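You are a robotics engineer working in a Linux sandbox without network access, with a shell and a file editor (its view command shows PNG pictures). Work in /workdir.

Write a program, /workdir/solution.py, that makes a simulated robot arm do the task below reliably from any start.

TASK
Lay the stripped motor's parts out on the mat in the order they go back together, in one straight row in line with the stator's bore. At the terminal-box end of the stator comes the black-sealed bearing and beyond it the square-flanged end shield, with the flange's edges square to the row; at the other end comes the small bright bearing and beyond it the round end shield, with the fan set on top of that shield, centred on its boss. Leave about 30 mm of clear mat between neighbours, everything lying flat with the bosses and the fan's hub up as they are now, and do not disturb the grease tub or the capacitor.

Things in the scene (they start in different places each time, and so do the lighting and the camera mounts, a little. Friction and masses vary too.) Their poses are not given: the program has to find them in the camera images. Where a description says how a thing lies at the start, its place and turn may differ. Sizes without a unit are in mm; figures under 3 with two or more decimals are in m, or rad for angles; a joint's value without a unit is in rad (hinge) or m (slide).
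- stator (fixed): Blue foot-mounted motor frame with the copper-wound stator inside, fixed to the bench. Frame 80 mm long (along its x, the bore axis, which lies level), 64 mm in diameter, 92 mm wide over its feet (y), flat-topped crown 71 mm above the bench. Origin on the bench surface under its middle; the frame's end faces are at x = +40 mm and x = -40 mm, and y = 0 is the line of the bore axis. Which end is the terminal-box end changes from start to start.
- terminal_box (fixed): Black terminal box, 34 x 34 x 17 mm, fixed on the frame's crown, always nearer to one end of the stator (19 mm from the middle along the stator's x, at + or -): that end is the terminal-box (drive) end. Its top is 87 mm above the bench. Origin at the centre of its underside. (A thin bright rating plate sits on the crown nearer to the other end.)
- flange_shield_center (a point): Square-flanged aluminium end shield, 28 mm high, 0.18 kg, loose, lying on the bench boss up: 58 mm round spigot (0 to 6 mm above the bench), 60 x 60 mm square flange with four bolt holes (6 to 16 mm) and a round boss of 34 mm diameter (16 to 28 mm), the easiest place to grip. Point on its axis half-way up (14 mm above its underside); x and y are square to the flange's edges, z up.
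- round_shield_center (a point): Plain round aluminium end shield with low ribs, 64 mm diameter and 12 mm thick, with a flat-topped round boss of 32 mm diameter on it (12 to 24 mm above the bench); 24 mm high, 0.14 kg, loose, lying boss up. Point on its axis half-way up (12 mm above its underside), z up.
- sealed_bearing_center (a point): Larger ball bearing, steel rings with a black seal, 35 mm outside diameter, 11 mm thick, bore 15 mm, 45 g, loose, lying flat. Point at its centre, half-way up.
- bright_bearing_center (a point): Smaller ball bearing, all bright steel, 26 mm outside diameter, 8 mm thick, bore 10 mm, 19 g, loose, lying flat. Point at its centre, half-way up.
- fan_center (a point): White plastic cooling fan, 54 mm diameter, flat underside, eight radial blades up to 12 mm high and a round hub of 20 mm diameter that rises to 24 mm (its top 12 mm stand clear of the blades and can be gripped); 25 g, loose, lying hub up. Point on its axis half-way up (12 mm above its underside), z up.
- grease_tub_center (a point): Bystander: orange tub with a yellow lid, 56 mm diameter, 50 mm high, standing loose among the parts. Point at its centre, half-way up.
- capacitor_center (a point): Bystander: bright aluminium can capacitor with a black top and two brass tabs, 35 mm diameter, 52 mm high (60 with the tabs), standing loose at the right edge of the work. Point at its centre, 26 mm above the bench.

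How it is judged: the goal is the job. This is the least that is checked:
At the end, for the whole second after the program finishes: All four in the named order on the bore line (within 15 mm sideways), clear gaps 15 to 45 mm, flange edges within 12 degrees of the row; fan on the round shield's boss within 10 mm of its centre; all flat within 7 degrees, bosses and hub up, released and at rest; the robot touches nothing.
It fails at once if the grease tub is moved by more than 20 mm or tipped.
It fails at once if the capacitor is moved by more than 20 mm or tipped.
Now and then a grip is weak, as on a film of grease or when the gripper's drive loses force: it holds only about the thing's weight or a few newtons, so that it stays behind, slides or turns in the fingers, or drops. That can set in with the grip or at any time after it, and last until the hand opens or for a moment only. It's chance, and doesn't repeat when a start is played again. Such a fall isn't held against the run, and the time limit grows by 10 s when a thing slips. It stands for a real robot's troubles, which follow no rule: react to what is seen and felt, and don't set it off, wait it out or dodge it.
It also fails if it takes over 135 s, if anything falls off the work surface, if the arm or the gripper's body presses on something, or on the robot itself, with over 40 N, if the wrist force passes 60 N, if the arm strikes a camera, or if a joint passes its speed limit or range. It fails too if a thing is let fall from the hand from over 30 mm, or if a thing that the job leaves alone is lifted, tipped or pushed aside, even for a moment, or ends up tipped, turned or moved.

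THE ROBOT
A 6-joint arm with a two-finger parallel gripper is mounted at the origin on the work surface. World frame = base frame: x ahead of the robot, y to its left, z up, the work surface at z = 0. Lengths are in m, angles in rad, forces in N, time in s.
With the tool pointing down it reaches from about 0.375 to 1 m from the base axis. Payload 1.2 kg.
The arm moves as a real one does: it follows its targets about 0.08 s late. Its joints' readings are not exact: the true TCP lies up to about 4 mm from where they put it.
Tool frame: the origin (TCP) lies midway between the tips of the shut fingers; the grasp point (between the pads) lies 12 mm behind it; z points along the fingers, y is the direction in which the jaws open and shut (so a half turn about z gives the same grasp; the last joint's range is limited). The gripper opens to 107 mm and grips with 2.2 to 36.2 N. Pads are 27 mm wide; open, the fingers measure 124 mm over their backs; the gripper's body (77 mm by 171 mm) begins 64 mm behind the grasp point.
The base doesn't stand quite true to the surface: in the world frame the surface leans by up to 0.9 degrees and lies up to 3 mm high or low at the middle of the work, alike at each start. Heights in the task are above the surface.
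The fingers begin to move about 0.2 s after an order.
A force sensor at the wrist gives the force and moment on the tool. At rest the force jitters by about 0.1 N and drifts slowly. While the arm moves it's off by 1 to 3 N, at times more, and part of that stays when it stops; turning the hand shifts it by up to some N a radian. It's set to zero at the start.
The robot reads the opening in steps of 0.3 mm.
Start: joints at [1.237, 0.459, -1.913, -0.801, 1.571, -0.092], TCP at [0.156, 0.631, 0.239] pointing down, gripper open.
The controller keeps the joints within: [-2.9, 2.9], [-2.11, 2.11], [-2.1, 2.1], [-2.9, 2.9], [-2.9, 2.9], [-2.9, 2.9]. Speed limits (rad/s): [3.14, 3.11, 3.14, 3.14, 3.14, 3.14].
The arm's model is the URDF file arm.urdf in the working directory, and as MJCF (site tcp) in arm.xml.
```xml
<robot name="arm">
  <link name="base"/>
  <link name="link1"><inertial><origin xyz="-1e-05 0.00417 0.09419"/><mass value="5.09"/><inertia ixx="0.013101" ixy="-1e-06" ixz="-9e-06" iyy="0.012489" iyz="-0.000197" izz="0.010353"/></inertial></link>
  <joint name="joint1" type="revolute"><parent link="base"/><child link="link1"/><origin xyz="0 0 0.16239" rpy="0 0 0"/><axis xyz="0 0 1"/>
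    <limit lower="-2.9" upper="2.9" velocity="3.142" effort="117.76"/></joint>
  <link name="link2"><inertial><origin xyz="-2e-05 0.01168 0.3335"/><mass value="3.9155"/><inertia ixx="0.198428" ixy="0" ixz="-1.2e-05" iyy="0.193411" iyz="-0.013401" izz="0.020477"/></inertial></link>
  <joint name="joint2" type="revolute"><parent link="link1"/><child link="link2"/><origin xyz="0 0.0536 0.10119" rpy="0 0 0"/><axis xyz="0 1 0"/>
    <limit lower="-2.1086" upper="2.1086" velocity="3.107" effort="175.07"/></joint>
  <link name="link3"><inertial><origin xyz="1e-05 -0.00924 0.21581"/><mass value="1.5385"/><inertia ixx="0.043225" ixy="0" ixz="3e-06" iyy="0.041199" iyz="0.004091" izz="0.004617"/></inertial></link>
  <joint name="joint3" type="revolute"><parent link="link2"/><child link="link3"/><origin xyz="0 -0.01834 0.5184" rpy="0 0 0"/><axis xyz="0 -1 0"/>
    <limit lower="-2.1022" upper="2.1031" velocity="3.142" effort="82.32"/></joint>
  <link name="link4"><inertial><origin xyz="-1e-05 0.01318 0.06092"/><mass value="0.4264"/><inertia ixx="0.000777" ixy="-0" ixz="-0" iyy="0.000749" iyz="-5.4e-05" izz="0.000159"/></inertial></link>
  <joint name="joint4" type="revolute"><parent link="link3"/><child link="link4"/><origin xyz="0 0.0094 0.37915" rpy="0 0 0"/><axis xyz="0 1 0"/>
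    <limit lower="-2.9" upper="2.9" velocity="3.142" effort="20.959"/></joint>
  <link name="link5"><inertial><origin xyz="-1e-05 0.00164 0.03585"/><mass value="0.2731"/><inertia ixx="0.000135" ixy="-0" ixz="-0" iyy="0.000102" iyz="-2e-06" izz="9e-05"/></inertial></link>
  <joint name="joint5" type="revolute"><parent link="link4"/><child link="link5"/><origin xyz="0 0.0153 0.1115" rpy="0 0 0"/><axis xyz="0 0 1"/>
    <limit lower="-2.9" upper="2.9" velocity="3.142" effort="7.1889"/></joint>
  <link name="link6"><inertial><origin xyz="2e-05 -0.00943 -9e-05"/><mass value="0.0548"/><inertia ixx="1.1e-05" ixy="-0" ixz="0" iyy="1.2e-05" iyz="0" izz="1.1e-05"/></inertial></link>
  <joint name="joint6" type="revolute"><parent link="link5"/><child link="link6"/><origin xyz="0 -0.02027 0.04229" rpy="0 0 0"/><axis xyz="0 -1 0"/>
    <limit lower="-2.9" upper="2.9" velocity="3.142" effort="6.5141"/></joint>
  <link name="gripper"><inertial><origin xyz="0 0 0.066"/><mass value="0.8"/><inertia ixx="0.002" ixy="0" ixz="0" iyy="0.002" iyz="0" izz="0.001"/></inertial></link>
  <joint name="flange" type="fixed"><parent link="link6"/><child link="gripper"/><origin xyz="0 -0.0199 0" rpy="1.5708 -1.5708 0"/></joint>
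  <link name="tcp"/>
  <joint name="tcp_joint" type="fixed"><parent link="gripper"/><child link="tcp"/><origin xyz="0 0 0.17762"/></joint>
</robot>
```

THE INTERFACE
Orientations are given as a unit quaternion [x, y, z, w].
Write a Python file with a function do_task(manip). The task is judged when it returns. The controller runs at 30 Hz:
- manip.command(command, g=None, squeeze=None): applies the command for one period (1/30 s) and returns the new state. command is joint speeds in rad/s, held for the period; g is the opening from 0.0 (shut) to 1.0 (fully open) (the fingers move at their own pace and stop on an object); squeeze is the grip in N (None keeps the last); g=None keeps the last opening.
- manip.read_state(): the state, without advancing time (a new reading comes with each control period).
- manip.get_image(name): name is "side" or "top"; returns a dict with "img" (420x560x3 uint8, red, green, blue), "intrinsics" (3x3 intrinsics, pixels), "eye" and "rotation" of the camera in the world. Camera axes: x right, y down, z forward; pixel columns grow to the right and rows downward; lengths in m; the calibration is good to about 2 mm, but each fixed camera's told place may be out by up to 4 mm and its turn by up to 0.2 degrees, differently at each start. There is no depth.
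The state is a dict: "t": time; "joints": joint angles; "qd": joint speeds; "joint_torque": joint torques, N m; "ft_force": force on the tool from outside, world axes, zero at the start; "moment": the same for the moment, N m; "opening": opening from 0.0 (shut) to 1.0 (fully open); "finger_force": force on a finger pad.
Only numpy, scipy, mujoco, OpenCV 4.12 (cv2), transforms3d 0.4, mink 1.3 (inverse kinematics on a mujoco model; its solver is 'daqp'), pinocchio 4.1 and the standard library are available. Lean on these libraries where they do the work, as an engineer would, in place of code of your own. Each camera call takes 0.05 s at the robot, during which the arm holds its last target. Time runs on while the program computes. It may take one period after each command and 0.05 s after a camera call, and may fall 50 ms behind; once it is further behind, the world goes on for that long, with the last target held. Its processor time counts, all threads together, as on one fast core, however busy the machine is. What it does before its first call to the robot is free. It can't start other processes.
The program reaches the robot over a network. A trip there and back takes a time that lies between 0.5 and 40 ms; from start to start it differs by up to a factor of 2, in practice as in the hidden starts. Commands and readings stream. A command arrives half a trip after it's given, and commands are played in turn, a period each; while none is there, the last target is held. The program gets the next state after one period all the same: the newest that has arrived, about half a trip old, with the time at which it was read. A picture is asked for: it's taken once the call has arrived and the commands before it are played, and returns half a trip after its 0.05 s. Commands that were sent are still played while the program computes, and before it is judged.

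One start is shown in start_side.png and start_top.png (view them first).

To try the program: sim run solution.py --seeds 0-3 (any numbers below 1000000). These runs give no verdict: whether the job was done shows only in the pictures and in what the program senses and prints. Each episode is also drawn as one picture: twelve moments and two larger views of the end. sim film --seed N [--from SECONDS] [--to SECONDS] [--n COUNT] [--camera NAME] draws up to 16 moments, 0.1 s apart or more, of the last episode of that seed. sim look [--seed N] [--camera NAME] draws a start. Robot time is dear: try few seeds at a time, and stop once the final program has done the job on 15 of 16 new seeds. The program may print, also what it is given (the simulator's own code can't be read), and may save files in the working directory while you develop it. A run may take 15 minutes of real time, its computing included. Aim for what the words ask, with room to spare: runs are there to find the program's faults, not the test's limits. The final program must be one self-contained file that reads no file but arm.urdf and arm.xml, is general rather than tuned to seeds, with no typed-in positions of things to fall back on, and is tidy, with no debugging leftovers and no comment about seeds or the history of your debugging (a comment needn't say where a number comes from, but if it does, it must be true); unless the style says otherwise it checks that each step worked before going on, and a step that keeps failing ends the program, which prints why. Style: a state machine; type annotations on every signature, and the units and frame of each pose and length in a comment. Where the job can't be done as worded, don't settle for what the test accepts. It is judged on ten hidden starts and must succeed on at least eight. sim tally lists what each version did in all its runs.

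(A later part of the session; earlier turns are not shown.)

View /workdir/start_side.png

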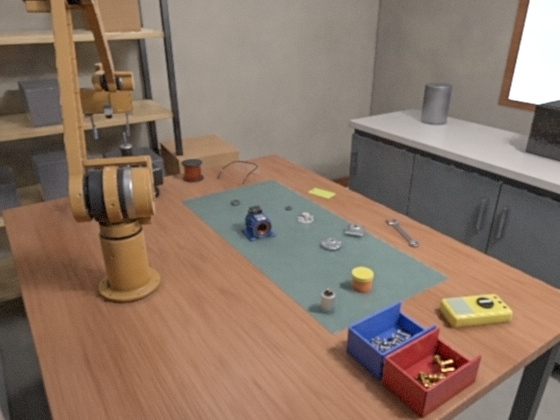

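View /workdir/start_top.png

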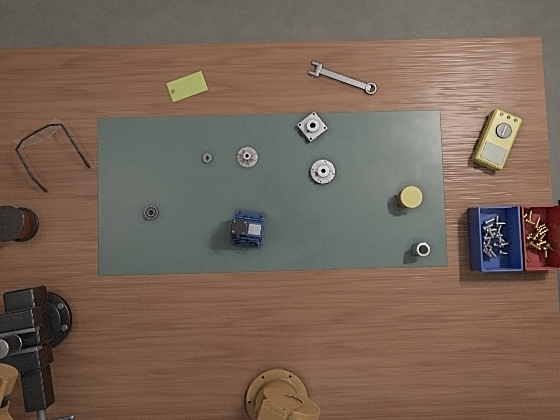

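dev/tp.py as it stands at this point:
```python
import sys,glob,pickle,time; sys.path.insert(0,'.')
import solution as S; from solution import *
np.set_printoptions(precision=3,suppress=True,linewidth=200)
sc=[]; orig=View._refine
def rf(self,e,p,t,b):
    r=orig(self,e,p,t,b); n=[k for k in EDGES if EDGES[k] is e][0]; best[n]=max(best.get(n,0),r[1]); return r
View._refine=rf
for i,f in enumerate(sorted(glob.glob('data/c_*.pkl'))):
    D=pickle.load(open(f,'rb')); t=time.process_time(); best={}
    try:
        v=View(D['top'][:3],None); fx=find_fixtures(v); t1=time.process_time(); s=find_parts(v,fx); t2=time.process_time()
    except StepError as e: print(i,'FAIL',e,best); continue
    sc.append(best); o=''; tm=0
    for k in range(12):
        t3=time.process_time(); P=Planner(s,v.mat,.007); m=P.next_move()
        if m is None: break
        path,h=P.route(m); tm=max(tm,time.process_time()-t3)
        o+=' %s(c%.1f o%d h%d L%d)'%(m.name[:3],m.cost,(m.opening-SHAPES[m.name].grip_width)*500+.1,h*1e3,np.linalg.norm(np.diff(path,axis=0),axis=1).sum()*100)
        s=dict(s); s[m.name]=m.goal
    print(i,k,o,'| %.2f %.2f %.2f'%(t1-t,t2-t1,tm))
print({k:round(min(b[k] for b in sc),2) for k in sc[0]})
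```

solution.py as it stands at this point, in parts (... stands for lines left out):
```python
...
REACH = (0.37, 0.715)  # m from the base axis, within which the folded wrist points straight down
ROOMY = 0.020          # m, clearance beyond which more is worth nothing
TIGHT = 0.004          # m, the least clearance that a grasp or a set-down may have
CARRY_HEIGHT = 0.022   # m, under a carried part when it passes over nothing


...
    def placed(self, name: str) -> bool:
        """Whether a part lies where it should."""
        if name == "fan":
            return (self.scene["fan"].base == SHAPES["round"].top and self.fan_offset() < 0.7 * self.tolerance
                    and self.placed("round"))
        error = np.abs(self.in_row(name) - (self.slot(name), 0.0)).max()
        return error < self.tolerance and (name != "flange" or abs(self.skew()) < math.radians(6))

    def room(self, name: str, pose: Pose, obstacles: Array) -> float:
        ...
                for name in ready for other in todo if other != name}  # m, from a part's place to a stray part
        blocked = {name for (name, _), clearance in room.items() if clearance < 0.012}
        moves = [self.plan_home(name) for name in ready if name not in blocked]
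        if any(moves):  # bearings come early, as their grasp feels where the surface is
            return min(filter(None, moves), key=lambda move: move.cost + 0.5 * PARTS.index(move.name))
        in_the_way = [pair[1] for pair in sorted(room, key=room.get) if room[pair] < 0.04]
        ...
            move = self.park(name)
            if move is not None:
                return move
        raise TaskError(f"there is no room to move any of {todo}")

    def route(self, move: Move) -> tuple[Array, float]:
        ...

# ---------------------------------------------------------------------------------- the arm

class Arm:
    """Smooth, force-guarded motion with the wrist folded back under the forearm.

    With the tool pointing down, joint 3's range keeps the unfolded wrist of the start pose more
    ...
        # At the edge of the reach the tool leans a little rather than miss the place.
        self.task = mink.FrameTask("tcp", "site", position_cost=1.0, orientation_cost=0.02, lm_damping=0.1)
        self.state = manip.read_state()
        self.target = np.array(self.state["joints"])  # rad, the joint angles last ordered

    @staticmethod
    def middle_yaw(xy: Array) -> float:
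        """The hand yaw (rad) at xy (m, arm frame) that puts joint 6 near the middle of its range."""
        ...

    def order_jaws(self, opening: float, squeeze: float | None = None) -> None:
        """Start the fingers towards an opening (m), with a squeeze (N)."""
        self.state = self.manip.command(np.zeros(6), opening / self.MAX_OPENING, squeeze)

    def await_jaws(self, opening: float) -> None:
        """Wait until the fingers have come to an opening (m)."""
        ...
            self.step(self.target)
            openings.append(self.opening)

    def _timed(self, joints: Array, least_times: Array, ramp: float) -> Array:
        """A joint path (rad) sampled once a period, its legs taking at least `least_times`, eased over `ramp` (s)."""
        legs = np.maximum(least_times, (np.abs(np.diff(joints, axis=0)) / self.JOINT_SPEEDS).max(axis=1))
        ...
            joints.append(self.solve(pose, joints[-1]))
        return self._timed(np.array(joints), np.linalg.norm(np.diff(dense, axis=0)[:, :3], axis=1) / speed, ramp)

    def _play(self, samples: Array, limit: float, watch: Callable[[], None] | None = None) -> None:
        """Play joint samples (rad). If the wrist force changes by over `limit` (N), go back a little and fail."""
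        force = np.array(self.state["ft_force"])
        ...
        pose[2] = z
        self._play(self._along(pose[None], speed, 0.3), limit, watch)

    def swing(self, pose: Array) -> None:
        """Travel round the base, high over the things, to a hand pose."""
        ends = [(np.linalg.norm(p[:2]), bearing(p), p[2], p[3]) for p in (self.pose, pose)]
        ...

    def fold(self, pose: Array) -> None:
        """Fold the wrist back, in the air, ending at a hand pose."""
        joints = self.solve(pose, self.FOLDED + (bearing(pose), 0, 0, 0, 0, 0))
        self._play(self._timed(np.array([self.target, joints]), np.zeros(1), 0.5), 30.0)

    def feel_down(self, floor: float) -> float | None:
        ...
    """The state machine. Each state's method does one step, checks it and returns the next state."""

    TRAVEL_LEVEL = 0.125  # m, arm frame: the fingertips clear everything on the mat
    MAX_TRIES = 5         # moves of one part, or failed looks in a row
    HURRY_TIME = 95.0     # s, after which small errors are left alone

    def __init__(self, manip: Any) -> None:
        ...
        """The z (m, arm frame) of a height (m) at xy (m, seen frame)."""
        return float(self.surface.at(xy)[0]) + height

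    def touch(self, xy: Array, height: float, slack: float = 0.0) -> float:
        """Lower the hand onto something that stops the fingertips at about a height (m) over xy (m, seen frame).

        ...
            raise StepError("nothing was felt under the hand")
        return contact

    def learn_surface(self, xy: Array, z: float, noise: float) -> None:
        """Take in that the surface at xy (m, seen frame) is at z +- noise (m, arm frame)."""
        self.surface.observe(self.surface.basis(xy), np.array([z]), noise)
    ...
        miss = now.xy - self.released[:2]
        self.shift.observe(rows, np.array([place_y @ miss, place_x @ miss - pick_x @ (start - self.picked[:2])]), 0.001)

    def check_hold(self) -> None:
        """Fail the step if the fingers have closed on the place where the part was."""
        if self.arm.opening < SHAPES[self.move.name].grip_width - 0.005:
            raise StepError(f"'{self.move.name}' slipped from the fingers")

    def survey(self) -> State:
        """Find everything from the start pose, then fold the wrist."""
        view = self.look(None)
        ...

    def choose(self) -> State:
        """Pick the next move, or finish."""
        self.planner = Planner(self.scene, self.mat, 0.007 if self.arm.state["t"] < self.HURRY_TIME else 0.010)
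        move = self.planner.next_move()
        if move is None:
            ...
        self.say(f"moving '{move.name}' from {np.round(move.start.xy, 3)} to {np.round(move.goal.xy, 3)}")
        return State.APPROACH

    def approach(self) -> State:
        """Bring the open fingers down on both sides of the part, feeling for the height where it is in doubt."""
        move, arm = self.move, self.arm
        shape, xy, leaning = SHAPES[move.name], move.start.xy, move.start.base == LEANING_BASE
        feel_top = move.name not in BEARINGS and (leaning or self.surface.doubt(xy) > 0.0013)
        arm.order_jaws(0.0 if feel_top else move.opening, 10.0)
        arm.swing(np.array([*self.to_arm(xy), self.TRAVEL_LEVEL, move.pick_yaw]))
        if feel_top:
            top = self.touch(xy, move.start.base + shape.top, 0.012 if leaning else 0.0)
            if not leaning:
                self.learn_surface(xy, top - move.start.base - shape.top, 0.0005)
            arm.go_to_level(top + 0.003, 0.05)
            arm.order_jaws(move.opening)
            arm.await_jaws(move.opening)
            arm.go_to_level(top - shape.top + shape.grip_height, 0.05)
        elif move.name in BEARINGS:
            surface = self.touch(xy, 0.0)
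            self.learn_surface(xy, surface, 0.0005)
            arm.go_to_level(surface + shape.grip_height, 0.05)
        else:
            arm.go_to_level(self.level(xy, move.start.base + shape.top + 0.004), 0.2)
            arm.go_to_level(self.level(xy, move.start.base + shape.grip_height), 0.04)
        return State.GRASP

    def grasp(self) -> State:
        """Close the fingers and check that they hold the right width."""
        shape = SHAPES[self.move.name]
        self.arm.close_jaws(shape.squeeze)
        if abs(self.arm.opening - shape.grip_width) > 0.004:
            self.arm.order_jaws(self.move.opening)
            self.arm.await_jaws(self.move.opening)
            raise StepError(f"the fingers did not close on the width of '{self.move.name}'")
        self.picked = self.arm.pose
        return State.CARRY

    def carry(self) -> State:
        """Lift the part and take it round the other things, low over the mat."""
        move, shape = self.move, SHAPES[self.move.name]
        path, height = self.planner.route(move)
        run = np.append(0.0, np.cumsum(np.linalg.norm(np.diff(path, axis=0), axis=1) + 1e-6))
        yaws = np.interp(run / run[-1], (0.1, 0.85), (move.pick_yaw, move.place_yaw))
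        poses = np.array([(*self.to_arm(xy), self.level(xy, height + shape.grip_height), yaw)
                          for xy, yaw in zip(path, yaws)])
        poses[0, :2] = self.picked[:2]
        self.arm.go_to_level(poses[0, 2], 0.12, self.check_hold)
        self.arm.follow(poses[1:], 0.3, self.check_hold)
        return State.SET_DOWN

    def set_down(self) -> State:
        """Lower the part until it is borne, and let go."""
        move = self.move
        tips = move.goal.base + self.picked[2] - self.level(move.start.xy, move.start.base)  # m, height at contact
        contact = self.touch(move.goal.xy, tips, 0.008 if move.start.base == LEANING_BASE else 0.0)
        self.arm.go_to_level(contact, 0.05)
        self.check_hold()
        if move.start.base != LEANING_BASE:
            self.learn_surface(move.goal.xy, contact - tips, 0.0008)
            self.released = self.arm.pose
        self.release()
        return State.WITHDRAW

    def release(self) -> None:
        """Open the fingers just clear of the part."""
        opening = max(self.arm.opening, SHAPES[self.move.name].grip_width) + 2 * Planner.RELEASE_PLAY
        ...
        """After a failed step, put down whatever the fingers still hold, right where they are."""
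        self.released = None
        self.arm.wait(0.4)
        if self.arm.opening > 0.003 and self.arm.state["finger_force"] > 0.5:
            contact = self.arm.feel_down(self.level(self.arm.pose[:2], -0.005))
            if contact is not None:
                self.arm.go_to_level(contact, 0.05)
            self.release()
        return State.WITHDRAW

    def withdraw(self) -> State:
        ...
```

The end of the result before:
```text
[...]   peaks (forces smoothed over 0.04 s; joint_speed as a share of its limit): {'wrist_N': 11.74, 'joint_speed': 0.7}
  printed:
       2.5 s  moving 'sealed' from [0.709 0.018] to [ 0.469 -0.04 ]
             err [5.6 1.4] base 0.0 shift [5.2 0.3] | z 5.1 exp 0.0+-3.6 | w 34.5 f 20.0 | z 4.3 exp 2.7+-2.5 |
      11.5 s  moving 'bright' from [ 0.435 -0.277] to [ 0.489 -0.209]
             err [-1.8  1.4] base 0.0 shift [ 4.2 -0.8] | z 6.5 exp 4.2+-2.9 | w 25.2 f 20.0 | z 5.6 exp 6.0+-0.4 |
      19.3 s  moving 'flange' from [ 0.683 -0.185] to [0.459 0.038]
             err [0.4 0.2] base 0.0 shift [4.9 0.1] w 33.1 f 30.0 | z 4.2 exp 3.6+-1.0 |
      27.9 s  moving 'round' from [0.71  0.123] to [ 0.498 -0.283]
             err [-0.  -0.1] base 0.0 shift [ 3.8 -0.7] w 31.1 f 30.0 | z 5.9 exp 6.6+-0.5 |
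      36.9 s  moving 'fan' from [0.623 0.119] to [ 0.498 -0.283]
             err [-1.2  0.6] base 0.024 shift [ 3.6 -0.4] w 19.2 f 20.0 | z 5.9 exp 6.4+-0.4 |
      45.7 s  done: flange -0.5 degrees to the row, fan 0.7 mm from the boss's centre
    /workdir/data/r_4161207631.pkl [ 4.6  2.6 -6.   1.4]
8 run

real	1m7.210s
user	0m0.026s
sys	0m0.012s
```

```bash
cd /workdir; cat > dev/lg.py <<'E'
import sys,pickle; sys.path.insert(0,'.')
from solution import *
class M:
    def read_state(s): return {'joints':np.zeros(6)}
a=Arm(M()); D=pickle.load(open(sys.argv[1],'rb'))
for tag,s in D['log']:
    if float(sys.argv[2])<s['t']<float(sys.argv[3]): print('%.2f %-9s'%(s['t'],tag),np.round(a.pose_at(s['joints'])*[1e3,1e3,1e3,57.3],1),np.round(s['ft_force'],1),'%.1f %.1f'%(s['opening']*107,s['finger_force']))
E
python dev/lg.py data/r_4135723064.pkl 32 35.4; python dev/lg.py data/r_4165623407.pkl 52.3 54 ; python - <<'E'
import pickle,cv2,numpy as np,sys
sys.path.insert(0,'.')
from solution import *
o=[]
for f,ks,xy in (('data/r_4165623407.pkl',(-4,-1),(.53,-.17)),('data/r_4135723064.pkl',(12,),(.55,-.22)),('data/r_4135723064.pkl',(-1,),(.55,.05))):
    D=pickle.load(open(f,'rb'))
    for k in ks:
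        v=View([D['shots'][k]],None); c=v._project(np.array(xy),0.01)
        o.append(cv2.resize(cv2.getRectSubPix(D['shots'][k]['img'],(70,70),tuple(c)),None,fx=7,fy=7,interpolation=cv2.INTER_CUBIC)[...,::-1])
cv2.imwrite('pics/g.png',np.hstack(o))
E
```

View /workdir/pics/g.png

```text
32.02 approach  [ 621.9 -181.3   23.8  162.6] [-1.2  0.1 -0.2] 61.9 0.0
32.06 grasp     [ 622.  -181.3   23.7  162.6] [-1.2  0.2 -0.2] 61.9 0.0
32.09 grasp     [ 622.  -181.3   23.8  162.6] [-1.2 -0.2 -0.1] 61.9 0.0
32.12 grasp     [ 622.  -181.3   23.8  162.6] [-1.1 -0.2  0. ] 61.9 0.0
32.16 grasp     [ 622.  -181.3   23.8  162.6] [-1.1  0.  -0.2] 61.9 0.0
32.19 grasp     [ 622.1 -181.3   23.8  162.6] [-1.2  0.2  0.2] 61.9 0.0
32.23 grasp     [ 622.1 -181.3   23.8  162.6] [-1.1  0.   0. ] 61.9 0.0
32.26 grasp     [ 622.  -181.3   23.8  162.6] [-1.2  0.  -0.1] 59.6 0.0
32.29 grasp     [ 622.  -181.3   23.8  162.6] [-1.4  0.2 -0. ] 54.8 0.0
32.33 grasp     [ 622.  -181.3   23.8  162.6] [-1.1  0.  -0.2] 48.9 0.0
32.36 grasp     [ 622.  -181.3   23.8  162.6] [-1.2  0.1 -0.2] 42.7 0.0
32.39 grasp     [ 622.  -181.3   23.8  162.6] [-1.2 -0.  -0.1] 35.9 0.0
32.42 grasp     [ 622.1 -181.3   23.8  162.6] [-1.1  0.1 -0.1] 33.1 30.0
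32.46 grasp     [ 622.1 -181.3   23.8  162.6] [-1.3  0.2 -0.1] 33.1 30.0
32.49 grasp     [ 622.1 -181.3   23.8  162.6] [-0.9  0.1 -0. ] 33.1 30.0
32.52 grasp     [ 622.  -181.3   23.8  162.6] [-1.   0.1  0. ] 33.1 30.0
32.56 grasp     [ 622.1 -181.3   23.8  162.6] [-1.   0.1  0. ] 33.1 30.0
32.59 carry     [ 622.1 -181.3   23.8  162.6] [-1.2  0.1 -0.2] 33.1 30.0
32.62 carry     [ 622.1 -181.3   23.8  162.6] [-1.3  0.  -0.8] 33.1 30.0
32.66 carry     [ 622.1 -181.3   23.8  162.6] [-1. -0. -2.] 33.1 30.0
32.69 carry     [ 622.2 -181.4   24.   162.6] [-0.7  0.  -1.9] 33.1 30.0
32.73 carry     [ 622.3 -181.4   24.6  162.6] [-0.8 -0.1 -2.5] 33.1 30.0
32.76 carry     [ 622.2 -181.4   25.9  162.6] [-1.5  0.2 -2.5] 33.1 30.0
32.79 carry     [ 622.2 -181.4   28.2  162.6] [-1.5  0.6 -2.2] 33.1 30.0
32.83 carry     [ 622.1 -181.3   31.2  162.6] [-1.5  0.4 -1.8] 33.1 30.0
32.86 carry     [ 622.2 -181.4   34.7  162.6] [-1.7  0.4 -2.2] 33.1 30.0
32.89 carry     [ 622.4 -181.4   38.5  162.6] [-1.5 -0.1 -2.4] 33.1 30.0
32.92 carry     [ 622.6 -181.5   42.   162.6] [-1.1 -0.6 -1.3] 33.1 30.0
32.96 carry     [ 622.9 -181.6   44.8  162.6] [-1.1 -0.7 -1.2] 33.1 30.0
32.99 carry     [ 623.1 -181.7   46.8  162.6] [-1.5 -0.7 -1.3] 33.1 30.0
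33.02 carry     [ 623.2 -181.7   47.8  162.6] [-1.3  0.1 -1. ] 33.1 30.0
33.06 carry     [ 623.1 -181.7   48.1  162.6] [-1.   0.1 -1.4] 33.1 30.0
33.09 carry     [ 623.  -181.7   47.9  162.6] [-1.3  0.1 -1.8] 33.1 28.0
33.12 carry     [ 622.8 -181.6   47.7  162.6] [-1.7  0.3 -2. ] 33.4 24.8
33.16 carry     [ 623.  -181.7   47.6  162.6] [-1.8  0.2 -2.2] 33.4 24.1
33.19 carry     [ 623.6 -182.2   47.6  162.7] [-2.6  0.6 -2.5] 33.4 23.9
33.23 carry     [ 625.  -183.6   47.7  162.8] [-1.8  1.3 -2. ] 33.4 23.9
33.26 carry     [ 626.8 -186.1   47.9  163. ] [-0.8  1.  -1.4] 33.4 23.9
33.29 carry     [ 628.8 -189.8   47.9  163.3] [-1.   0.7 -0.7] 33.4 23.8
33.33 carry     [ 630.5 -194.8   47.6  163.6] [-0.9 -0.2 -0.7] 33.4 23.8
33.36 carry     [ 631.2 -200.9   47.   164. ] [ 0.4 -0.8 -0.6] 33.4 23.8
33.39 carry     [ 630.6 -207.9   46.1  164.5] [ 0.5 -0.3 -1. ] 33.4 23.8
33.42 carry     [ 628.2 -215.5   44.9  165. ] [ 0.6 -0.9 -2.9] 33.4 23.8
33.46 carry     [ 624.1 -223.1   43.8  165.5] [ 1.1 -1.3 -1.1] 33.4 23.8
33.49 carry     [ 618.4 -230.3   42.6  166. ] [-0.6 -2.  -1.1] 33.4 23.8
33.52 carry     [ 611.2 -236.7   41.7  166.5] [ 0.5 -2.2  0. ] 33.1 23.8
33.56 carry     [ 603.2 -241.9   41.3  167. ] [-0.1 -2.6 -0.4] 33.1 23.8
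33.59 carry     [ 594.7 -245.7   41.5  167.5] [-0.9 -2.6 -2.1] 33.1 23.8
33.62 carry     [ 586.4 -248.1   42.2  167.8] [-0.6 -1.1 -2.6] 33.1 23.8
33.66 carry     [ 578.8 -249.1   43.2  168.1] [-1.1  0.2 -1.9] 33.1 23.8
33.69 carry     [ 572.2 -249.2   44.4  168.4] [-1.6  0.5 -2.4] 33.1 23.8
33.73 carry     [ 567.  -248.5   45.5  168.5] [-1.3 -0.  -1.7] 33.1 23.8
33.76 carry     [ 563.1 -247.4   46.5  168.7] [-1.3 -0.5 -1.4] 33.1 23.8
33.79 carry     [ 560.7 -246.3   47.2  168.8] [-2.2  0.2 -1.9] 33.1 23.8
33.83 carry     [ 559.3 -245.5   47.6  168.8] [-2.   0.7 -1.4] 32.8 23.8
33.86 carry     [ 558.7 -245.    47.5  168.9] [-1.6  0.5 -1.4] 32.8 23.8
33.89 set_down  [ 558.7 -244.6   47.1  168.9] [-1.8  0.1 -2.3] 32.8 23.8
33.92 set_down  [ 558.8 -244.5   46.7  168.9] [-1.  -0.3 -1.7] 32.8 23.8
33.96 set_down  [ 558.8 -244.3   46.1  169. ] [-1.2 -0.1 -1.6] 32.5 23.8
33.99 set_down  [ 558.9 -244.1   45.3  169. ] [-1.1 -0.2 -1.4] 32.2 23.8
34.02 set_down  [ 559.  -244.    43.8  169. ] [-1.1 -0.7 -0.4] 31.9 23.8
34.06 set_down  [ 559.  -244.    41.6  169. ] [-0.6 -2.4  3.4] 30.5 23.5
34.09 set_down  [ 558.9 -243.9   38.9  169. ] [-0.9 -0.5  0.1] 17.0 0.0
34.12 set_down  [ 558.9 -244.    35.7  169. ] [-1.5 -1.3  1. ] 8.5 0.0
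34.16 set_down  [ 558.3 -244.4   34.3  169. ] [ 2.7 -8.3 34.5] 4.2 16.3
34.19 set_down  [ 558.1 -245.1   34.3  169. ] [-3.8 -7.2 33.6] 2.3 16.8
34.23 set_down  [ 558.1 -245.4   34.3  169. ] [-4.  -5.2 29.9] 1.4 14.8
34.26 set_down  [ 558.2 -245.3   34.4  169. ] [-3.9 -4.2 18.3] 0.8 9.3
34.29 set_down  [ 558.6 -244.9   34.5  169. ] [-1.9 -1.3  5. ] 0.6 2.7
34.33 set_down  [ 558.9 -244.4   34.9  169. ] [-0.4 -0.1 -1.5] 0.6 0.0
34.36 set_down  [ 558.6 -244.1   36.4  169. ] [-1.1 -0.4 -1. ] 0.6 0.0
34.39 set_down  [ 558.3 -243.8   38.7  169. ] [-1.9 -0.6 -0.4] 0.6 0.0
34.42 set_down  [ 558.3 -243.7   41.2  169. ] [-2.  -0.1  0.1] 0.6 0.0
34.46 recover   [ 558.5 -243.7   43.4  169. ] [-1.4 -0.1  0.6] 0.6 0.0
34.49 recover   [ 558.7 -243.8   44.8  169. ] [-1.4 -0.   0.2] 0.6 0.0
34.52 recover   [ 558.9 -243.9   45.5  169. ] [-0.9  0.1  0.4] 0.6 0.0
34.56 recover   [ 558.9 -243.9   45.7  169. ] [-1.2  0.1 -0.2] 0.6 0.0
34.59 recover   [ 558.8 -243.9   45.6  169. ] [-1.2 -0.1 -0.5] 0.6 0.0
34.62 recover   [ 558.8 -243.8   45.6  169. ] [-1.3 -0.1 -0.3] 0.6 0.0
34.66 recover   [ 558.7 -243.8   45.6  169. ] [-1.1 -0.1 -0.3] 0.6 0.0
34.69 recover   [ 558.7 -243.8   45.6  169. ] [-1.3 -0.3 -0.2] 0.6 0.0
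34.73 recover   [ 558.6 -243.8   45.6  169. ] [-1.4 -0.1 -0.4] 0.6 0.0
34.76 recover   [ 558.6 -243.8   45.6  169. ] [-1.  -0.1 -0.5] 0.6 0.0
34.79 recover   [ 558.6 -243.7   45.6  169. ] [-1.3  0.  -0.3] 0.6 0.0
34.83 recover   [ 558.6 -243.7   45.6  169. ] [-1.2  0.  -0.3] 0.6 0.0
34.86 withdraw  [ 558.6 -243.7   45.6  169. ] [-1.   0.1 -0.3] 0.6 0.0
34.89 withdraw  [ 558.6 -243.7   45.6  169. ] [-1.   0.2 -0.1] 0.6 0.0
34.92 withdraw  [ 558.5 -243.7   45.7  169. ] [-1.1 -0.  -0.5] 0.6 0.0
34.96 withdraw  [ 558.3 -243.6   46.3  169. ] [-1.   0.2 -0.6] 0.6 0.0
34.99 withdraw  [ 558.  -243.4   48.   169. ] [-0.7  0.  -1.5] 0.6 0.0
35.02 withdraw  [ 557.7 -243.2   51.3  169. ] [-0.6  0.6 -2.1] 0.6 0.0
35.06 withdraw  [ 557.3 -243.    56.6  169. ] [-2.   0.8 -1.9] 0.6 0.0
35.09 withdraw  [ 557.2 -242.9   64.1  169. ] [-2.   0.  -1.1] 0.6 0.0
35.12 withdraw  [ 557.2 -243.    73.2  169. ] [-1.4  0.3 -0.6] 0.6 0.0
35.16 withdraw  [ 557.5 -243.1   83.4  169. ] [-2.1 -0.8 -0.1] 0.6 0.0
35.19 withdraw  [ 557.9 -243.3   93.9  169. ] [-2.5 -0.6 -0.7] 0.6 0.0
35.23 withdraw  [ 558.3 -243.5  103.9  169. ] [-1.  -0.8 -0.4] 0.6 0.0
35.26 withdraw  [ 558.6 -243.7  112.7  169. ] [-1.1  0.4  0.6] 0.6 0.0
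35.29 withdraw  [ 558.9 -243.9  119.7  169. ] [-1.5  0.4  2.1] 0.6 0.0
35.33 withdraw  [ 559.1 -244.   124.4  169. ] [-1.2  0.1  1.9] 0.6 0.0
35.36 withdraw  [ 559.3 -244.1  127.   169. ] [-0.7 -0.1  1.4] 0.6 0.0
35.39 withdraw  [ 559.2 -244.1  127.7  169. ] [-1.   0.1  1.1] 0.6 0.0
52.33 grasp     [ 438.  -168.1   19.5  157.8] [4.5 0.7 0.1] 21.8 0.0
52.37 grasp     [ 438.  -168.1   19.5  157.8] [4.6 0.7 0.2] 19.2 20.0
52.40 grasp     [ 438.  -168.1   19.5  157.8] [4.6 0.5 0.2] 19.2 20.0
52.43 grasp     [ 438.  -168.1   19.5  157.8] [ 4.8  0.4 -0.1] 19.2 20.0
52.47 grasp     [ 438.  -168.1   19.5  157.8] [ 4.7  0.6 -0.2] 19.2 20.0
52.50 grasp     [ 438.  -168.2   19.5  157.8] [ 4.9  0.8 -0.2] 19.2 20.0
52.53 carry     [ 438.  -168.1   19.5  157.8] [4.6 0.5 0.1] 19.5 8.4
52.57 carry     [ 438.  -168.2   19.6  157.8] [4.9 0.6 0.1] 19.8 3.6
52.60 carry     [ 438.1 -168.2   19.7  157.8] [ 4.7  0.5 -0.4] 19.8 2.9
52.63 carry     [ 438.2 -168.2   19.9  157.8] [ 4.5  0.5 -0.6] 19.8 2.7
52.67 carry     [ 438.2 -168.2   20.7  157.8] [ 4.8  0.9 -0.8] 19.8 2.7
52.70 carry     [ 438.1 -168.2   22.1  157.8] [ 4.7  0.5 -0.9] 19.8 2.7
52.73 carry     [ 438.1 -168.2   24.4  157.8] [ 4.4  1.2 -0.9] 19.8 2.7
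52.77 carry     [ 438.2 -168.2   27.4  157.8] [ 4.4  1.5 -0.4] 19.8 2.7
52.80 carry     [ 438.2 -168.3   31.1  157.8] [5.  1.7 0.1] 19.8 2.7
52.83 carry     [ 438.3 -168.3   35.3  157.8] [ 4.4  0.7 -0.2] 19.8 2.7
52.87 carry     [ 438.5 -168.4   39.6  157.8] [ 4.6  1.  -0.3] 19.8 2.7
52.90 carry     [ 438.6 -168.5   43.8  157.8] [ 4.6  0.5 -0.9] 19.8 2.7
52.93 carry     [ 438.8 -168.6   47.6  157.8] [ 5.3 -0.  -0.3] 19.8 2.7
52.97 carry     [ 439.  -168.6   50.8  157.8] [5.4 0.2 0.3] 19.8 2.7
53.00 carry     [ 439.1 -168.7   53.1  157.8] [5.  0.9 0.9] 19.8 2.7
53.03 carry     [ 439.1 -168.7   54.5  157.8] [5.  0.9 0.8] 19.8 2.7
53.07 carry     [ 439.1 -168.7   55.2  157.8] [4.9 0.4 0.6] 19.8 2.7
53.10 carry     [ 438.9 -168.6   55.2  157.8] [ 4.6  0.4 -0.1] 19.8 2.7
53.13 carry     [ 438.8 -168.6   55.1  157.8] [ 4.7  0.2 -0.5] 19.8 2.7
53.17 carry     [ 438.6 -168.5   54.8  157.8] [ 4.6  0.3 -0.6] 19.8 2.7
53.20 carry     [ 438.6 -168.5   54.6  157.8] [ 4.2  0.8 -0.9] 19.8 2.7
53.23 carry     [ 439.2 -169.1   54.5  157.9] [ 4.1  1.1 -0.6] 19.8 2.7
53.27 carry     [ 440.7 -170.5   54.5  157.9] [ 3.4  1.1 -0.6] 19.8 2.7
53.30 carry     [ 443.2 -172.8   54.6  157.9] [ 3.3  1.6 -0.6] 19.8 2.7
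53.33 carry     [ 447.  -176.    54.8  157.9] [ 3.4  1.6 -0.6] 19.8 2.7
53.37 carry     [ 451.9 -179.7   55.   157.9] [ 3.2  1.2 -0.2] 19.8 2.7
53.40 carry     [ 458.1 -183.5   55.   157.8] [3.1 0.4 0.2] 19.8 2.7
53.43 carry     [ 465.2 -186.9   55.   157.8] [ 3.7 -0.2  1.4] 19.5 2.7
53.47 carry     [ 473.2 -189.4   54.9  157.7] [ 5.8 -0.7  0.4] 19.5 2.7
53.50 carry     [ 481.7 -190.5   54.6  157.6] [ 4.  -0.8  0.1] 19.5 2.7
53.53 carry     [ 490.5 -189.9   54.3  157.6] [ 3.  -0.7  1. ] 13.0 0.0
53.57 recover   [ 499.2 -187.8   53.9  157.6] [4.9 0.4 0.9] 6.5 0.0
53.60 recover   [ 505.8 -185.    52.9  157.8] [6.9 1.5 1.1] 3.1 0.0
53.63 recover   [ 508.7 -182.9   51.7  158. ] [ 6.   1.7 -0.8] 1.7 0.0
53.67 recover   [ 508.8 -181.7   51.2  158. ] [ 4.6  1.5 -0.9] 0.8 0.0
53.70 recover   [ 508.4 -181.3   51.4  158. ] [ 4.9  0.8 -0. ] 0.6 0.0
53.73 recover   [ 508.  -181.4   52.   157.9] [ 4.7  0.6 -0.2] 0.6 0.0
53.77 recover   [ 507.9 -181.6   52.7  157.9] [ 4.7  0.1 -0.1] 0.6 0.0
53.80 recover   [ 508.  -182.    53.3  157.9] [ 4.8 -0.  -0.3] 0.6 0.0
53.83 recover   [ 508.1 -182.3   53.8  157.9] [ 4.7  0.1 -0.1] 0.6 0.0
53.87 recover   [ 508.1 -182.5   54.1  157.8] [ 4.5  0.2 -0. ] 0.6 0.0
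53.90 recover   [ 508.2 -182.6   54.3  157.8] [4.8 0.2 0. ] 0.6 0.0
53.93 recover   [ 508.2 -182.7   54.4  157.8] [4.5 0.2 0.1] 0.6 0.0
53.97 withdraw  [ 508.2 -182.7   54.4  157.8] [4.5 0.4 0. ] 0.6 0.0
```

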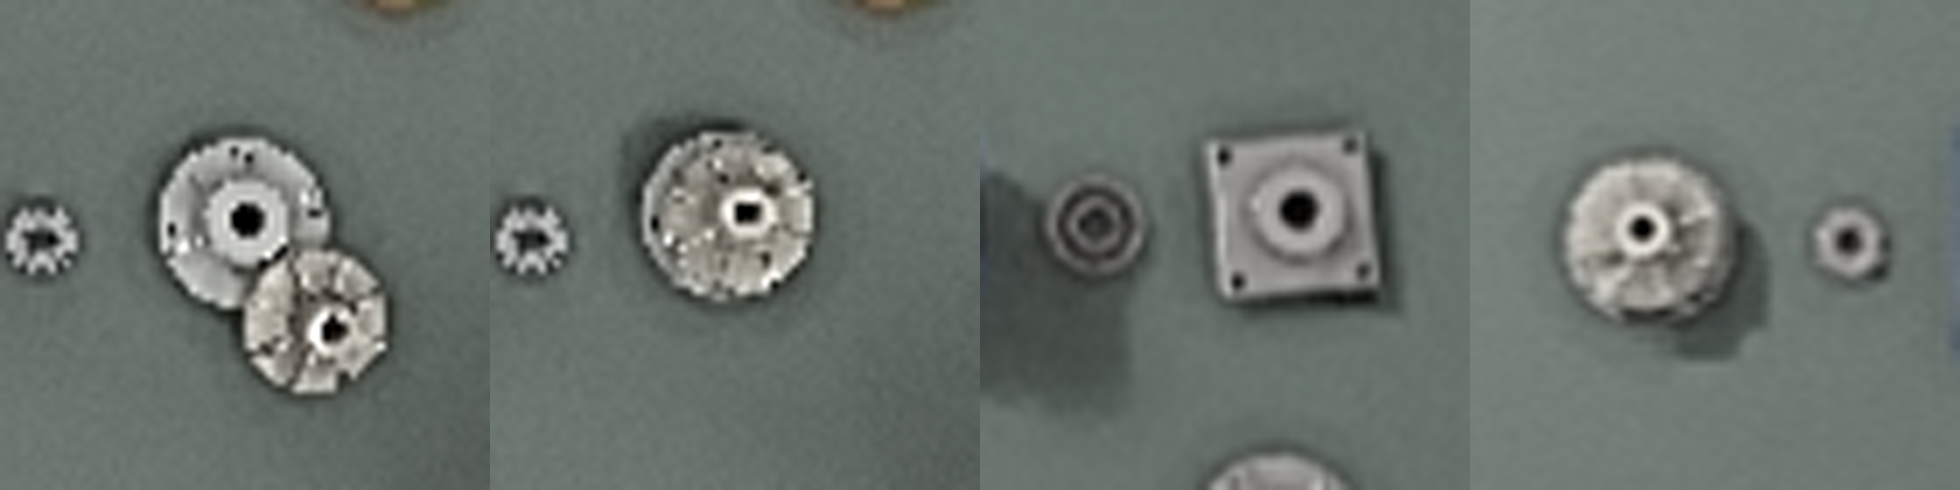

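```bash
cd /workdir; python - <<'E'
s=open('solution.py').read()
def rep(a,b):
    global s
    assert s.count(a)==1,a
    s=s.replace(a,b)
def between(a,b,new):
    global s
    i=s.index(a); j=s.index(b,i); s=s[:i]+new+s[j:]
between("    def _timed(","    def _play(",'''    def _timed(self, rows: Array, joints: Array, least_times: Array, ramp: float) -> Array:
        """A path's rows sampled once a period and eased over `ramp` (s).

        Its legs take `least_times` (s), or longer where its joint angles `joints` (rad) need that.
        """
        legs = np.maximum(least_times, (np.abs(np.diff(joints, axis=0)) / self.JOINT_SPEEDS).max(axis=1))
        knots = np.append(0.0, np.cumsum(legs + 1e-6))
        window = np.hanning(round(ramp / self.PERIOD) + 2)[1:-1]
        times = np.arange(2 - len(window), math.ceil(knots[-1] / self.PERIOD) + len(window)) * self.PERIOD
        return np.column_stack([np.convolve(np.interp(times, knots, column), window / window.sum(), "valid")
                                for column in rows.T])

    def _joints_for(self, poses: Array) -> Array:
        """Joint angles (rad) for closely spaced hand poses that lead on from here."""
        joints = [self.target]
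        for pose in poses:
            joints.append(self.solve(pose, joints[-1]))
        return np.array(joints[1:])

    def _along(self, poses: Array, speed: float, ramp: float) -> Array:
        """Joint angles (rad), one row a period, from here through hand poses at up to `speed` (m/s)."""
        corners = np.vstack([self.pose, poses])
        dense = corners[:1]
        for start, end in zip(corners, corners[1:]):
            count = math.ceil(max(np.linalg.norm(end[:3] - start[:3]) / 0.025, abs(end[3] - start[3]) / 0.3, 1))
            dense = np.vstack([dense, np.linspace(start, end, count + 1)[1:]])
        lengths = np.linalg.norm(np.diff(dense[:, :3], axis=0), axis=1)
        return self._joints_for(self._timed(dense, self._joints_for(dense), lengths / speed, ramp))

''')
between("    def _play(","    def swing(",'''    def _play(self, samples: Array, limit: float, watch: Watch | None = None) -> None:
        """Play joint samples (rad). The step fails if the wrist force changes by `limit` (N) or `watch` objects."""
        force = np.array(self.state["ft_force"])
        for i, joints in enumerate(samples):
            self.step(joints)
            if np.linalg.norm(self.state["ft_force"] - force) > limit:
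                for earlier in samples[max(i - 8, 0):i][::-1]:
                    self.step(earlier)
                raise StepError("the hand met something on its way")
            if watch is not None and (trouble := watch()):
                for index in i + np.cumsum(np.linspace(1, 0, 7)[1:-1]):  # brake along the path
                    self.step(np.array([np.interp(index, range(len(samples)), angles) for angles in samples.T]))
                raise StepError(trouble)

    def follow(self, poses: Array, speed: float, watch: Watch) -> None:
        """Move through hand poses at up to `speed` (m/s)."""
        self._play(self._along(poses, speed, 0.4), 20.0, watch)

    def go_to_level(self, z: float, speed: float, watch: Watch | None = None) -> None:
        """Move straight up or down to z (m, arm frame) at up to `speed` (m/s)."""
        pose = self.pose
        limit = 10.0 if z < pose[2] else 50.0  # N; on the way up, a contact may be letting go
        pose[2] = z
        self._play(self._along(pose[None], speed, 0.3), limit, watch)

''')
rep('''        joints = self.solve(pose, self.FOLDED + (bearing(pose), 0, 0, 0, 0, 0))
        self._play(self._timed(np.array([self.target, joints]), np.zeros(1), 0.5), 30.0)''','''        joints = np.array([self.target, self.solve(pose, self.FOLDED + (bearing(pose), 0, 0, 0, 0, 0))])
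        self._play(self._timed(joints, joints, np.zeros(1), 0.5), 30.0)''')
rep('''class Arm:
''','''Watch = Callable[[], str | None]  # called each period of a motion; names the trouble that should stop it


class Arm:
''')
rep('''  # rad, the joint angles last ordered
''','''  # rad, the joint angles last ordered
        self.closing = False  # whether the fingers were last ordered shut
''')
rep('''        self.state = self.manip.command(np.zeros(6), opening / self.MAX_OPENING, squeeze)
''','''        self.closing = opening == 0.0
        self.state = self.manip.command(np.zeros(6), opening / self.MAX_OPENING, squeeze)
''')
between("    def touch(","    def learn_surface(",'''    def lower(self, xy: Array, height: float) -> None:
        """Lower the fingertips to a height (m) over xy (m, seen frame), slowly once among the parts."""
        for stop, speed in ((max(height, 0.035), 0.2), (height, 0.04)):  # m, m/s
            if self.level(xy, stop) < self.arm.pose[2] - 0.001:
                self.arm.go_to_level(self.level(xy, stop), speed)

    def touch(self, xy: Array, height: float, slack: float = 0.0) -> float:
        """Lower the hand onto something that stops the fingertips at about a height (m) over xy (m, seen frame).

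        `slack` (m) starts the search higher. Returns the z of the contact (m, arm frame).
        """
        margin = 2.5 * self.surface.doubt(xy) + 0.003
        self.lower(xy, height + margin + slack)
        contact = self.arm.feel_down(self.level(xy, height - margin - 0.010))
        if contact is None:
            raise StepError("nothing was felt under the hand")
        return contact

''')
between("    def check_hold(","    def survey(",'''    def part_lost(self) -> str | None:
        """Trouble if the fingers have closed on the place where the part was."""
        if self.arm.opening < SHAPES[self.move.name].grip_width - 0.005:
            return f"'{self.move.name}' slipped from the fingers"
        return None

    def grip_failing(self) -> str | None:
        """Trouble if the part is lost, or if the grip has gone weak where there is room to put the part down."""
        name, trouble = self.move.name, self.part_lost()
        if trouble is None and self.arm.state["finger_force"] < SHAPES[name].squeeze / 2:
            if self.planner.room(name, Pose(self.arm.pose[:2]), self.planner.obstacles(name)) > 0.025:
                return f"the grip on '{name}' went weak"
        return trouble

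''')
between("    def approach(","    def release(",'''    def approach(self) -> State:
        """Bring the open fingers down on both sides of the part, feeling for the height where it is in doubt."""
        move, arm = self.move, self.arm
        shape, xy, on_mat = SHAPES[move.name], move.start.xy, move.start.base == 0
        feel_top = move.name not in BEARINGS and (not on_mat or self.surface.doubt(xy) > 0.0013)
        arm.order_jaws(0.0 if feel_top else move.opening, 10.0)
        arm.swing(np.array([*self.to_arm(xy), self.TRAVEL_LEVEL, move.pick_yaw]))
        if feel_top:
            top = self.touch(xy, move.start.base + shape.top, 0.0 if on_mat else 0.014)
            if on_mat:
                self.learn_surface(xy, top - shape.top, 0.0005)
            arm.go_to_level(top + 0.003, 0.05)
            arm.order_jaws(move.opening)
            arm.await_jaws(move.opening)
            arm.go_to_level(top - shape.top + shape.grip_height, 0.03)
        elif move.name in BEARINGS:
            surface = self.touch(xy, 0.0)
            self.learn_surface(xy, surface, 0.0005)
            arm.go_to_level(surface + shape.grip_height, 0.05)
        else:
            self.lower(xy, shape.grip_height)
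        return State.GRASP

    def grasp(self) -> State:
        """Close the fingers and check that they hold the right width, firmly."""
        arm, shape = self.arm, SHAPES[self.move.name]
        arm.close_jaws(shape.squeeze)
        width, force = arm.opening, arm.state["finger_force"]  # m, N
        if abs(width - shape.grip_width) > 0.004 or force < shape.squeeze / 2:
            self.release()
            raise StepError(f"no sound grip on '{self.move.name}' ({width * 1000:.0f} mm, {force:.0f} N)")
        self.picked = arm.pose
        return State.CARRY

    def carry(self) -> State:
        """Lift the part and take it round the other things, low over the mat."""
        move, shape = self.move, SHAPES[self.move.name]
        path, height = self.planner.route(move)
        run = np.append(0.0, np.cumsum(np.linalg.norm(np.diff(path, axis=0), axis=1) + 1e-6))
        yaws = np.interp(run / run[-1], (0.1, 0.85), (move.pick_yaw, move.place_yaw))
        poses = np.array([(*self.to_arm(xy), self.level(xy, height + shape.grip_height), yaw)
                          for xy, yaw in zip(path, yaws)])
        self.arm.go_to_level(poses[0, 2], 0.1, self.grip_failing)
        self.arm.follow(poses[1:], 0.22, self.grip_failing)
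        return State.SET_DOWN

    def set_down(self) -> State:
        """Lower the part until it is borne, and let go. It may have slid in the fingers, so all the way is felt."""
        move = self.move
        tips = move.goal.base + SHAPES[move.name].grip_height  # m, their height when the part is down
        contact = self.touch(move.goal.xy, tips, CARRY_HEIGHT)
        self.arm.go_to_level(contact, 0.05)
        if trouble := self.part_lost():
            raise StepError(trouble)
        if move.start.base == 0:
            self.learn_surface(move.goal.xy, contact - tips, 0.001)
            self.released = self.arm.pose
        self.release()
        return State.WITHDRAW

''')
rep('''        if self.arm.opening > 0.003 and self.arm.state["finger_force"] > 0.5:
            contact = self.arm.feel_down(self.level(self.arm.pose[:2], -0.005))
            if contact is not None:
                self.arm.go_to_level(contact, 0.05)
            self.release()
''','''        if self.arm.closing and self.arm.opening > 0.003:
            contact = self.arm.feel_down(self.level(self.arm.pose[:2], -0.010))
            if contact is None:
                raise TaskError("there is nothing under the hand to put the part down on")
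            self.arm.go_to_level(contact, 0.05)
            if self.arm.opening > 0.003:
                self.release()
''')
between("        if any(moves):  # bearings","        raise TaskError(f\"there is no room",'''        # Bearings come early, as their grasp feels where the surface is.
        best = min(filter(None, moves), key=lambda move: move.cost + 0.5 * PARTS.index(move.name), default=None)
        if best is not None and best.cost < CRAMPED:
            return best
        in_the_way = [pair[1] for pair in sorted(room, key=room.get) if room[pair] < 0.04]
        for name in ["fan"] if self.scene["fan"].base > 0 and "round" in todo else in_the_way:
            move = self.park(name)
            if move is not None and (best is None or move.cost < best.cost):
                return move
        if best is not None:
            return best
''')
rep('''CARRY_HEIGHT = 0.022 ''','''CRAMPED = 3.0          # a move's cost above which it is worth clearing other parts away first
CARRY_HEIGHT = 0.022 ''')
rep("math.radians(6))","math.radians(5))")
rep("0.007 if self.arm.state","0.006 if self.arm.state")
rep("self.fan_offset() < 0.7 * self.tolerance","self.fan_offset() < 0.75 * self.tolerance")
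rep("MAX_TRIES = 5 ","MAX_TRIES = 6 ")
rep("HURRY_TIME = 95.0     #","HURRY_TIME = 100.0    #")
open('solution.py','w').write(s)
E
python dev/tp.py | awk '$2!=5 || NR==22'; cat solution.py dev/hook.py > dev/logged.py; sim run dev/logged.py --seeds 22,3,8,6 | grep -v "mm off\|drawn"
```

```text
2 7  bri(c0.4 o14 h22 L17) rou(c0.0 o14 h22 L8) fla(c0.0 o14 h22 L8) sea(c0.3 o14 h22 L63) fan(c0.0 o14 h22 L7) rou(c0.0 o14 h22 L36) fan(c0.0 o14 h34 L12) | 0.38 0.16 0.02
6 6  sea(c0.4 o14 h22 L50) bri(c0.4 o14 h22 L49) fla(c0.5 o14 h22 L25) fan(c0.0 o14 h22 L9) rou(c0.0 o14 h22 L38) fan(c0.0 o14 h34 L12) | 0.37 0.16 0.02
21 5  rou(c0.0 o14 h22 L5) bri(c0.3 o14 h22 L33) fan(c0.0 o14 h34 L20) fla(c2.6 o14 h22 L70) sea(c9.8 o14 h60 L63) | 0.37 0.17 0.05
23 6  sea(c0.3 o14 h22 L50) fla(c0.1 o14 h22 L62) fan(c0.0 o14 h22 L9) bri(c0.4 o14 h22 L75) rou(c0.0 o14 h22 L11) fan(c0.0 o14 h34 L12) | 0.39 0.16 0.02
{'stator': 0.57, 'tub': 0.75, 'capacitor': 0.82, 'flange': 0.9, 'round': 0.9, 'fan': 0.73, 'sealed': 0.8, 'bright': 0.77}
seed 22: ran (63.87 s, 0.23 s of it while the program computed)
  peaks (forces smoothed over 0.04 s; joint_speed as a share of its limit): {'wrist_N': 10.26, 'joint_speed': 0.69}
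  printed:
       2.5 s  moving 'sealed' from [0.646 0.064] to [0.472 0.056]
             err [-1.   1.1] base 0.0 shift [-1.   0.2] | z 4.6 exp 0.0+-3.4 | w 34.5 f 20.0 | z 3.9 exp 3.4+-2.0 |
      12.8 s  moving 'bright' from [0.639 0.2  ] to [ 0.484 -0.114]
             err [-1.6 -0.1] base 0.0 shift [-1.9 -0.5] | z 4.0 exp 5.1+-1.7 | w 25.2 f 20.0 | z 5.0 exp 4.3+-1.3 |
      25.2 s  moving 'flange' from [0.502 0.336] to [0.466 0.134]
             err [ 1.1 -2.4] base 0.0 shift [-1.  -3.5] | z 3.2 exp 3.0+-1.4 | w 33.1 f 30.0 | z 3.5 exp 3.7+-0.6 |
      36.5 s  moving 'round' from [ 0.504 -0.327] to [ 0.489 -0.189]
             err [-0.2 -0.3] base 0.0 shift [-2.1 -3.8] | z 7.0 exp 5.5+-1.7 | w 31.1 f 30.0 | z 5.5 exp 5.7+-0.4 |
      47.5 s  moving 'fan' from [ 0.641 -0.202] to [ 0.489 -0.19 ]
      51.0 s  CARRY failed: the grip on 'fan' went weak
             err [150. -18.] base 0.0 shift [-2.2 -4.2] w 19.2 f 20.0
      54.3 s  moving 'fan' from [ 0.639 -0.208] to [ 0.489 -0.19 ]
             err [-0.6 -0.4] base 0.024 shift [-2.1 -4.2] w 19.2 f 20.0 | z 5.4 exp 5.6+-0.4 |
      62.4 s  done: flange +0.8 degrees to the row, fan 0.9 mm from the boss's centre
    /workdir/data/r_4306276462.pkl [ 4.6  3.7 -5.6  5.3]
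seed 3: ran (72.68 s, 0.19 s of it while the program computed)
  peaks (forces smoothed over 0.04 s; joint_speed as a share of its limit): {'wrist_N': 9.34, 'joint_speed': 0.69}
  printed:
       2.5 s  moving 'bright' from [ 0.698 -0.053] to [0.552 0.   ]
             err [ 0.6 -0.7] base 0.0 shift [ 0.6 -0.5] | z 5.5 exp 0.0+-3.6 | w 25.2 f 20.0 | z 4.5 exp 3.9+-1.6 |
      12.7 s  moving 'round' from [ 0.528 -0.246] to [ 0.442 -0.237]
             err [-2.2 -3.7] base 0.0 shift [ 0.1 -4.7] | z 6.4 exp 4.7+-3.0 | w 31.1 f 30.0 | z 5.8 exp 5.9+-0.7 |
      22.6 s  moving 'flange' from [ 0.622 -0.186] to [ 0.558 -0.247]
             err [-0.3 -0.6] base 0.0 shift [ 0.2 -5.1] w 33.1 f 30.0 | z 6.1 exp 6.5+-0.5 |
      31.0 s  moving 'sealed' from [0.421 0.377] to [ 0.556 -0.17 ]
             err [-0. -0.] base 0.0 shift [ 0.3 -4.9] | z 2.9 exp 1.0+-3.2 | w 34.5 f 20.0 | z 4.7 exp 5.8+-0.3 |
      44.1 s  moving 'fan' from [0.583 0.133] to [0.542 0.193]
             err [0.2 0. ] base 0.0 shift [ 0.7 -4.1] w 19.2 f 20.0 | z 3.4 exp 3.8+-0.4 |
      52.9 s  moving 'round' from [ 0.44  -0.241] to [0.55  0.075]
             err [ 1.1 -0.3] base 0.0 shift [ 0.9 -4.3] w 31.1 f 30.0 | z 3.6 exp 4.2+-0.4 |
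      63.2 s  moving 'fan' from [0.542 0.193] to [0.551 0.074]
             err [-0.6  0.3] base 0.024 shift [ 0.8 -4.1] w 19.2 f 20.0 | z 3.8 exp 4.1+-0.4 |
      71.2 s  done: flange -0.4 degrees to the row, fan 0.3 mm from the boss's centre
    /workdir/data/r_4309252078.pkl [ 4.4  3.8 -5.6  6.4]
seed 8: ran (66.48 s, 0.23 s of it while the program computed)
  peaks (forces smoothed over 0.04 s; joint_speed as a share of its limit): {'wrist_N': 9.85, 'joint_speed': 0.7}
  printed:
       2.5 s  moving 'sealed' from [ 0.398 -0.336] to [0.512 0.075]
             err [0.2 0.3] base 0.0 shift [0.2 0. ] | z 6.9 exp 0.0+-5.4 | w 34.5 f 20.0 | z 3.1 exp 1.4+-3.0 |
      14.6 s  moving 'bright' from [0.609 0.294] to [ 0.531 -0.095]
             err [-0.3  0.1] base 0.0 shift [0. 0.] | z 3.5 exp 0.8+-1.9 | w 25.2 f 20.0 | z 4.9 exp 4.7+-0.9 |
      26.4 s  moving 'flange' from [0.385 0.38 ] to [0.504 0.153]
             err [ 1.1 -3.6] base 0.0 shift [ 0.7 -3.6] | z 2.9 exp 3.4+-2.5 | w 33.1 f 30.0 | z 3.5 exp 3.5+-0.5 |
      38.1 s  moving 'fan' from [ 0.532 -0.177] to [ 0.437 -0.171]
             err [-0.2 -0.2] base 0.0 shift [ 0.1 -3.9] w 19.2 f 20.0 | z 4.8 exp 5.3+-0.5 |
      46.9 s  moving 'round' from [0.583 0.148] to [ 0.539 -0.169]
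             err [-1.2 -0.4] base 0.0 shift [-0.3 -3.8] w 31.1 f 30.0 | z 4.9 exp 5.4+-0.4 |
      57.1 s  moving 'fan' from [ 0.437 -0.171] to [ 0.537 -0.169]
             err [ 0.4 -0. ] base 0.024 shift [-0.2 -3.8] w 19.2 f 20.0 | z 5.0 exp 5.3+-0.4 |
      65.0 s  done: flange -0.1 degrees to the row, fan 1.3 mm from the boss's centre
    /workdir/data/r_4308979106.pkl [ 4.1  1.5 -5.6  8.2]
seed 6: ran (61.73 s, 0.23 s of it while the program computed)
  peaks (forces smoothed over 0.04 s; joint_speed as a share of its limit): {'wrist_N': 10.38, 'joint_speed': 0.69}
  printed:
       2.5 s  moving 'sealed' from [ 0.644 -0.224] to [0.49 0.07]
             err [-1.8  0.8] base 0.0 shift [-1.7  0.3] | z 6.5 exp 0.0+-4.2 | w 34.5 f 20.0 | z 3.9 exp 2.1+-2.9 |
      14.5 s  moving 'bright' from [ 0.509 -0.34 ] to [ 0.481 -0.1  ]
             err [-0.5  0.8] base 0.0 shift [-2.  -0.1] | z 7.1 exp 6.9+-2.2 | w 25.2 f 20.0 | z 4.9 exp 5.0+-0.7 |
      25.6 s  moving 'flange' from [ 0.645 -0.081] to [0.495 0.148]
             err [-0.7 -4.1] base 0.0 shift [-2.3 -3.6] w 33.1 f 30.0 | z 3.2 exp 3.0+-1.1 |
      36.9 s  moving 'round' from [0.496 0.336] to [ 0.477 -0.174]
             err [0.3 0.4] base 0.0 shift [-2.3 -3.9] | z 3.2 exp 1.8+-1.6 | w 31.1 f 30.0 | z 5.3 exp 5.5+-0.5 |
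      49.3 s  moving 'fan' from [0.652 0.219] to [ 0.477 -0.174]
             err [-0.9  1.1] base 0.024 shift [-2.5 -3.4] w 19.2 f 20.0 | z 5.2 exp 5.4+-0.5 |
      60.2 s  done: flange +0.2 degrees to the row, fan 0.7 mm from the boss's centre
    /workdir/data/r_4304601748.pkl [ 4.4  3.7 -5.8  6.3]
4 run
```

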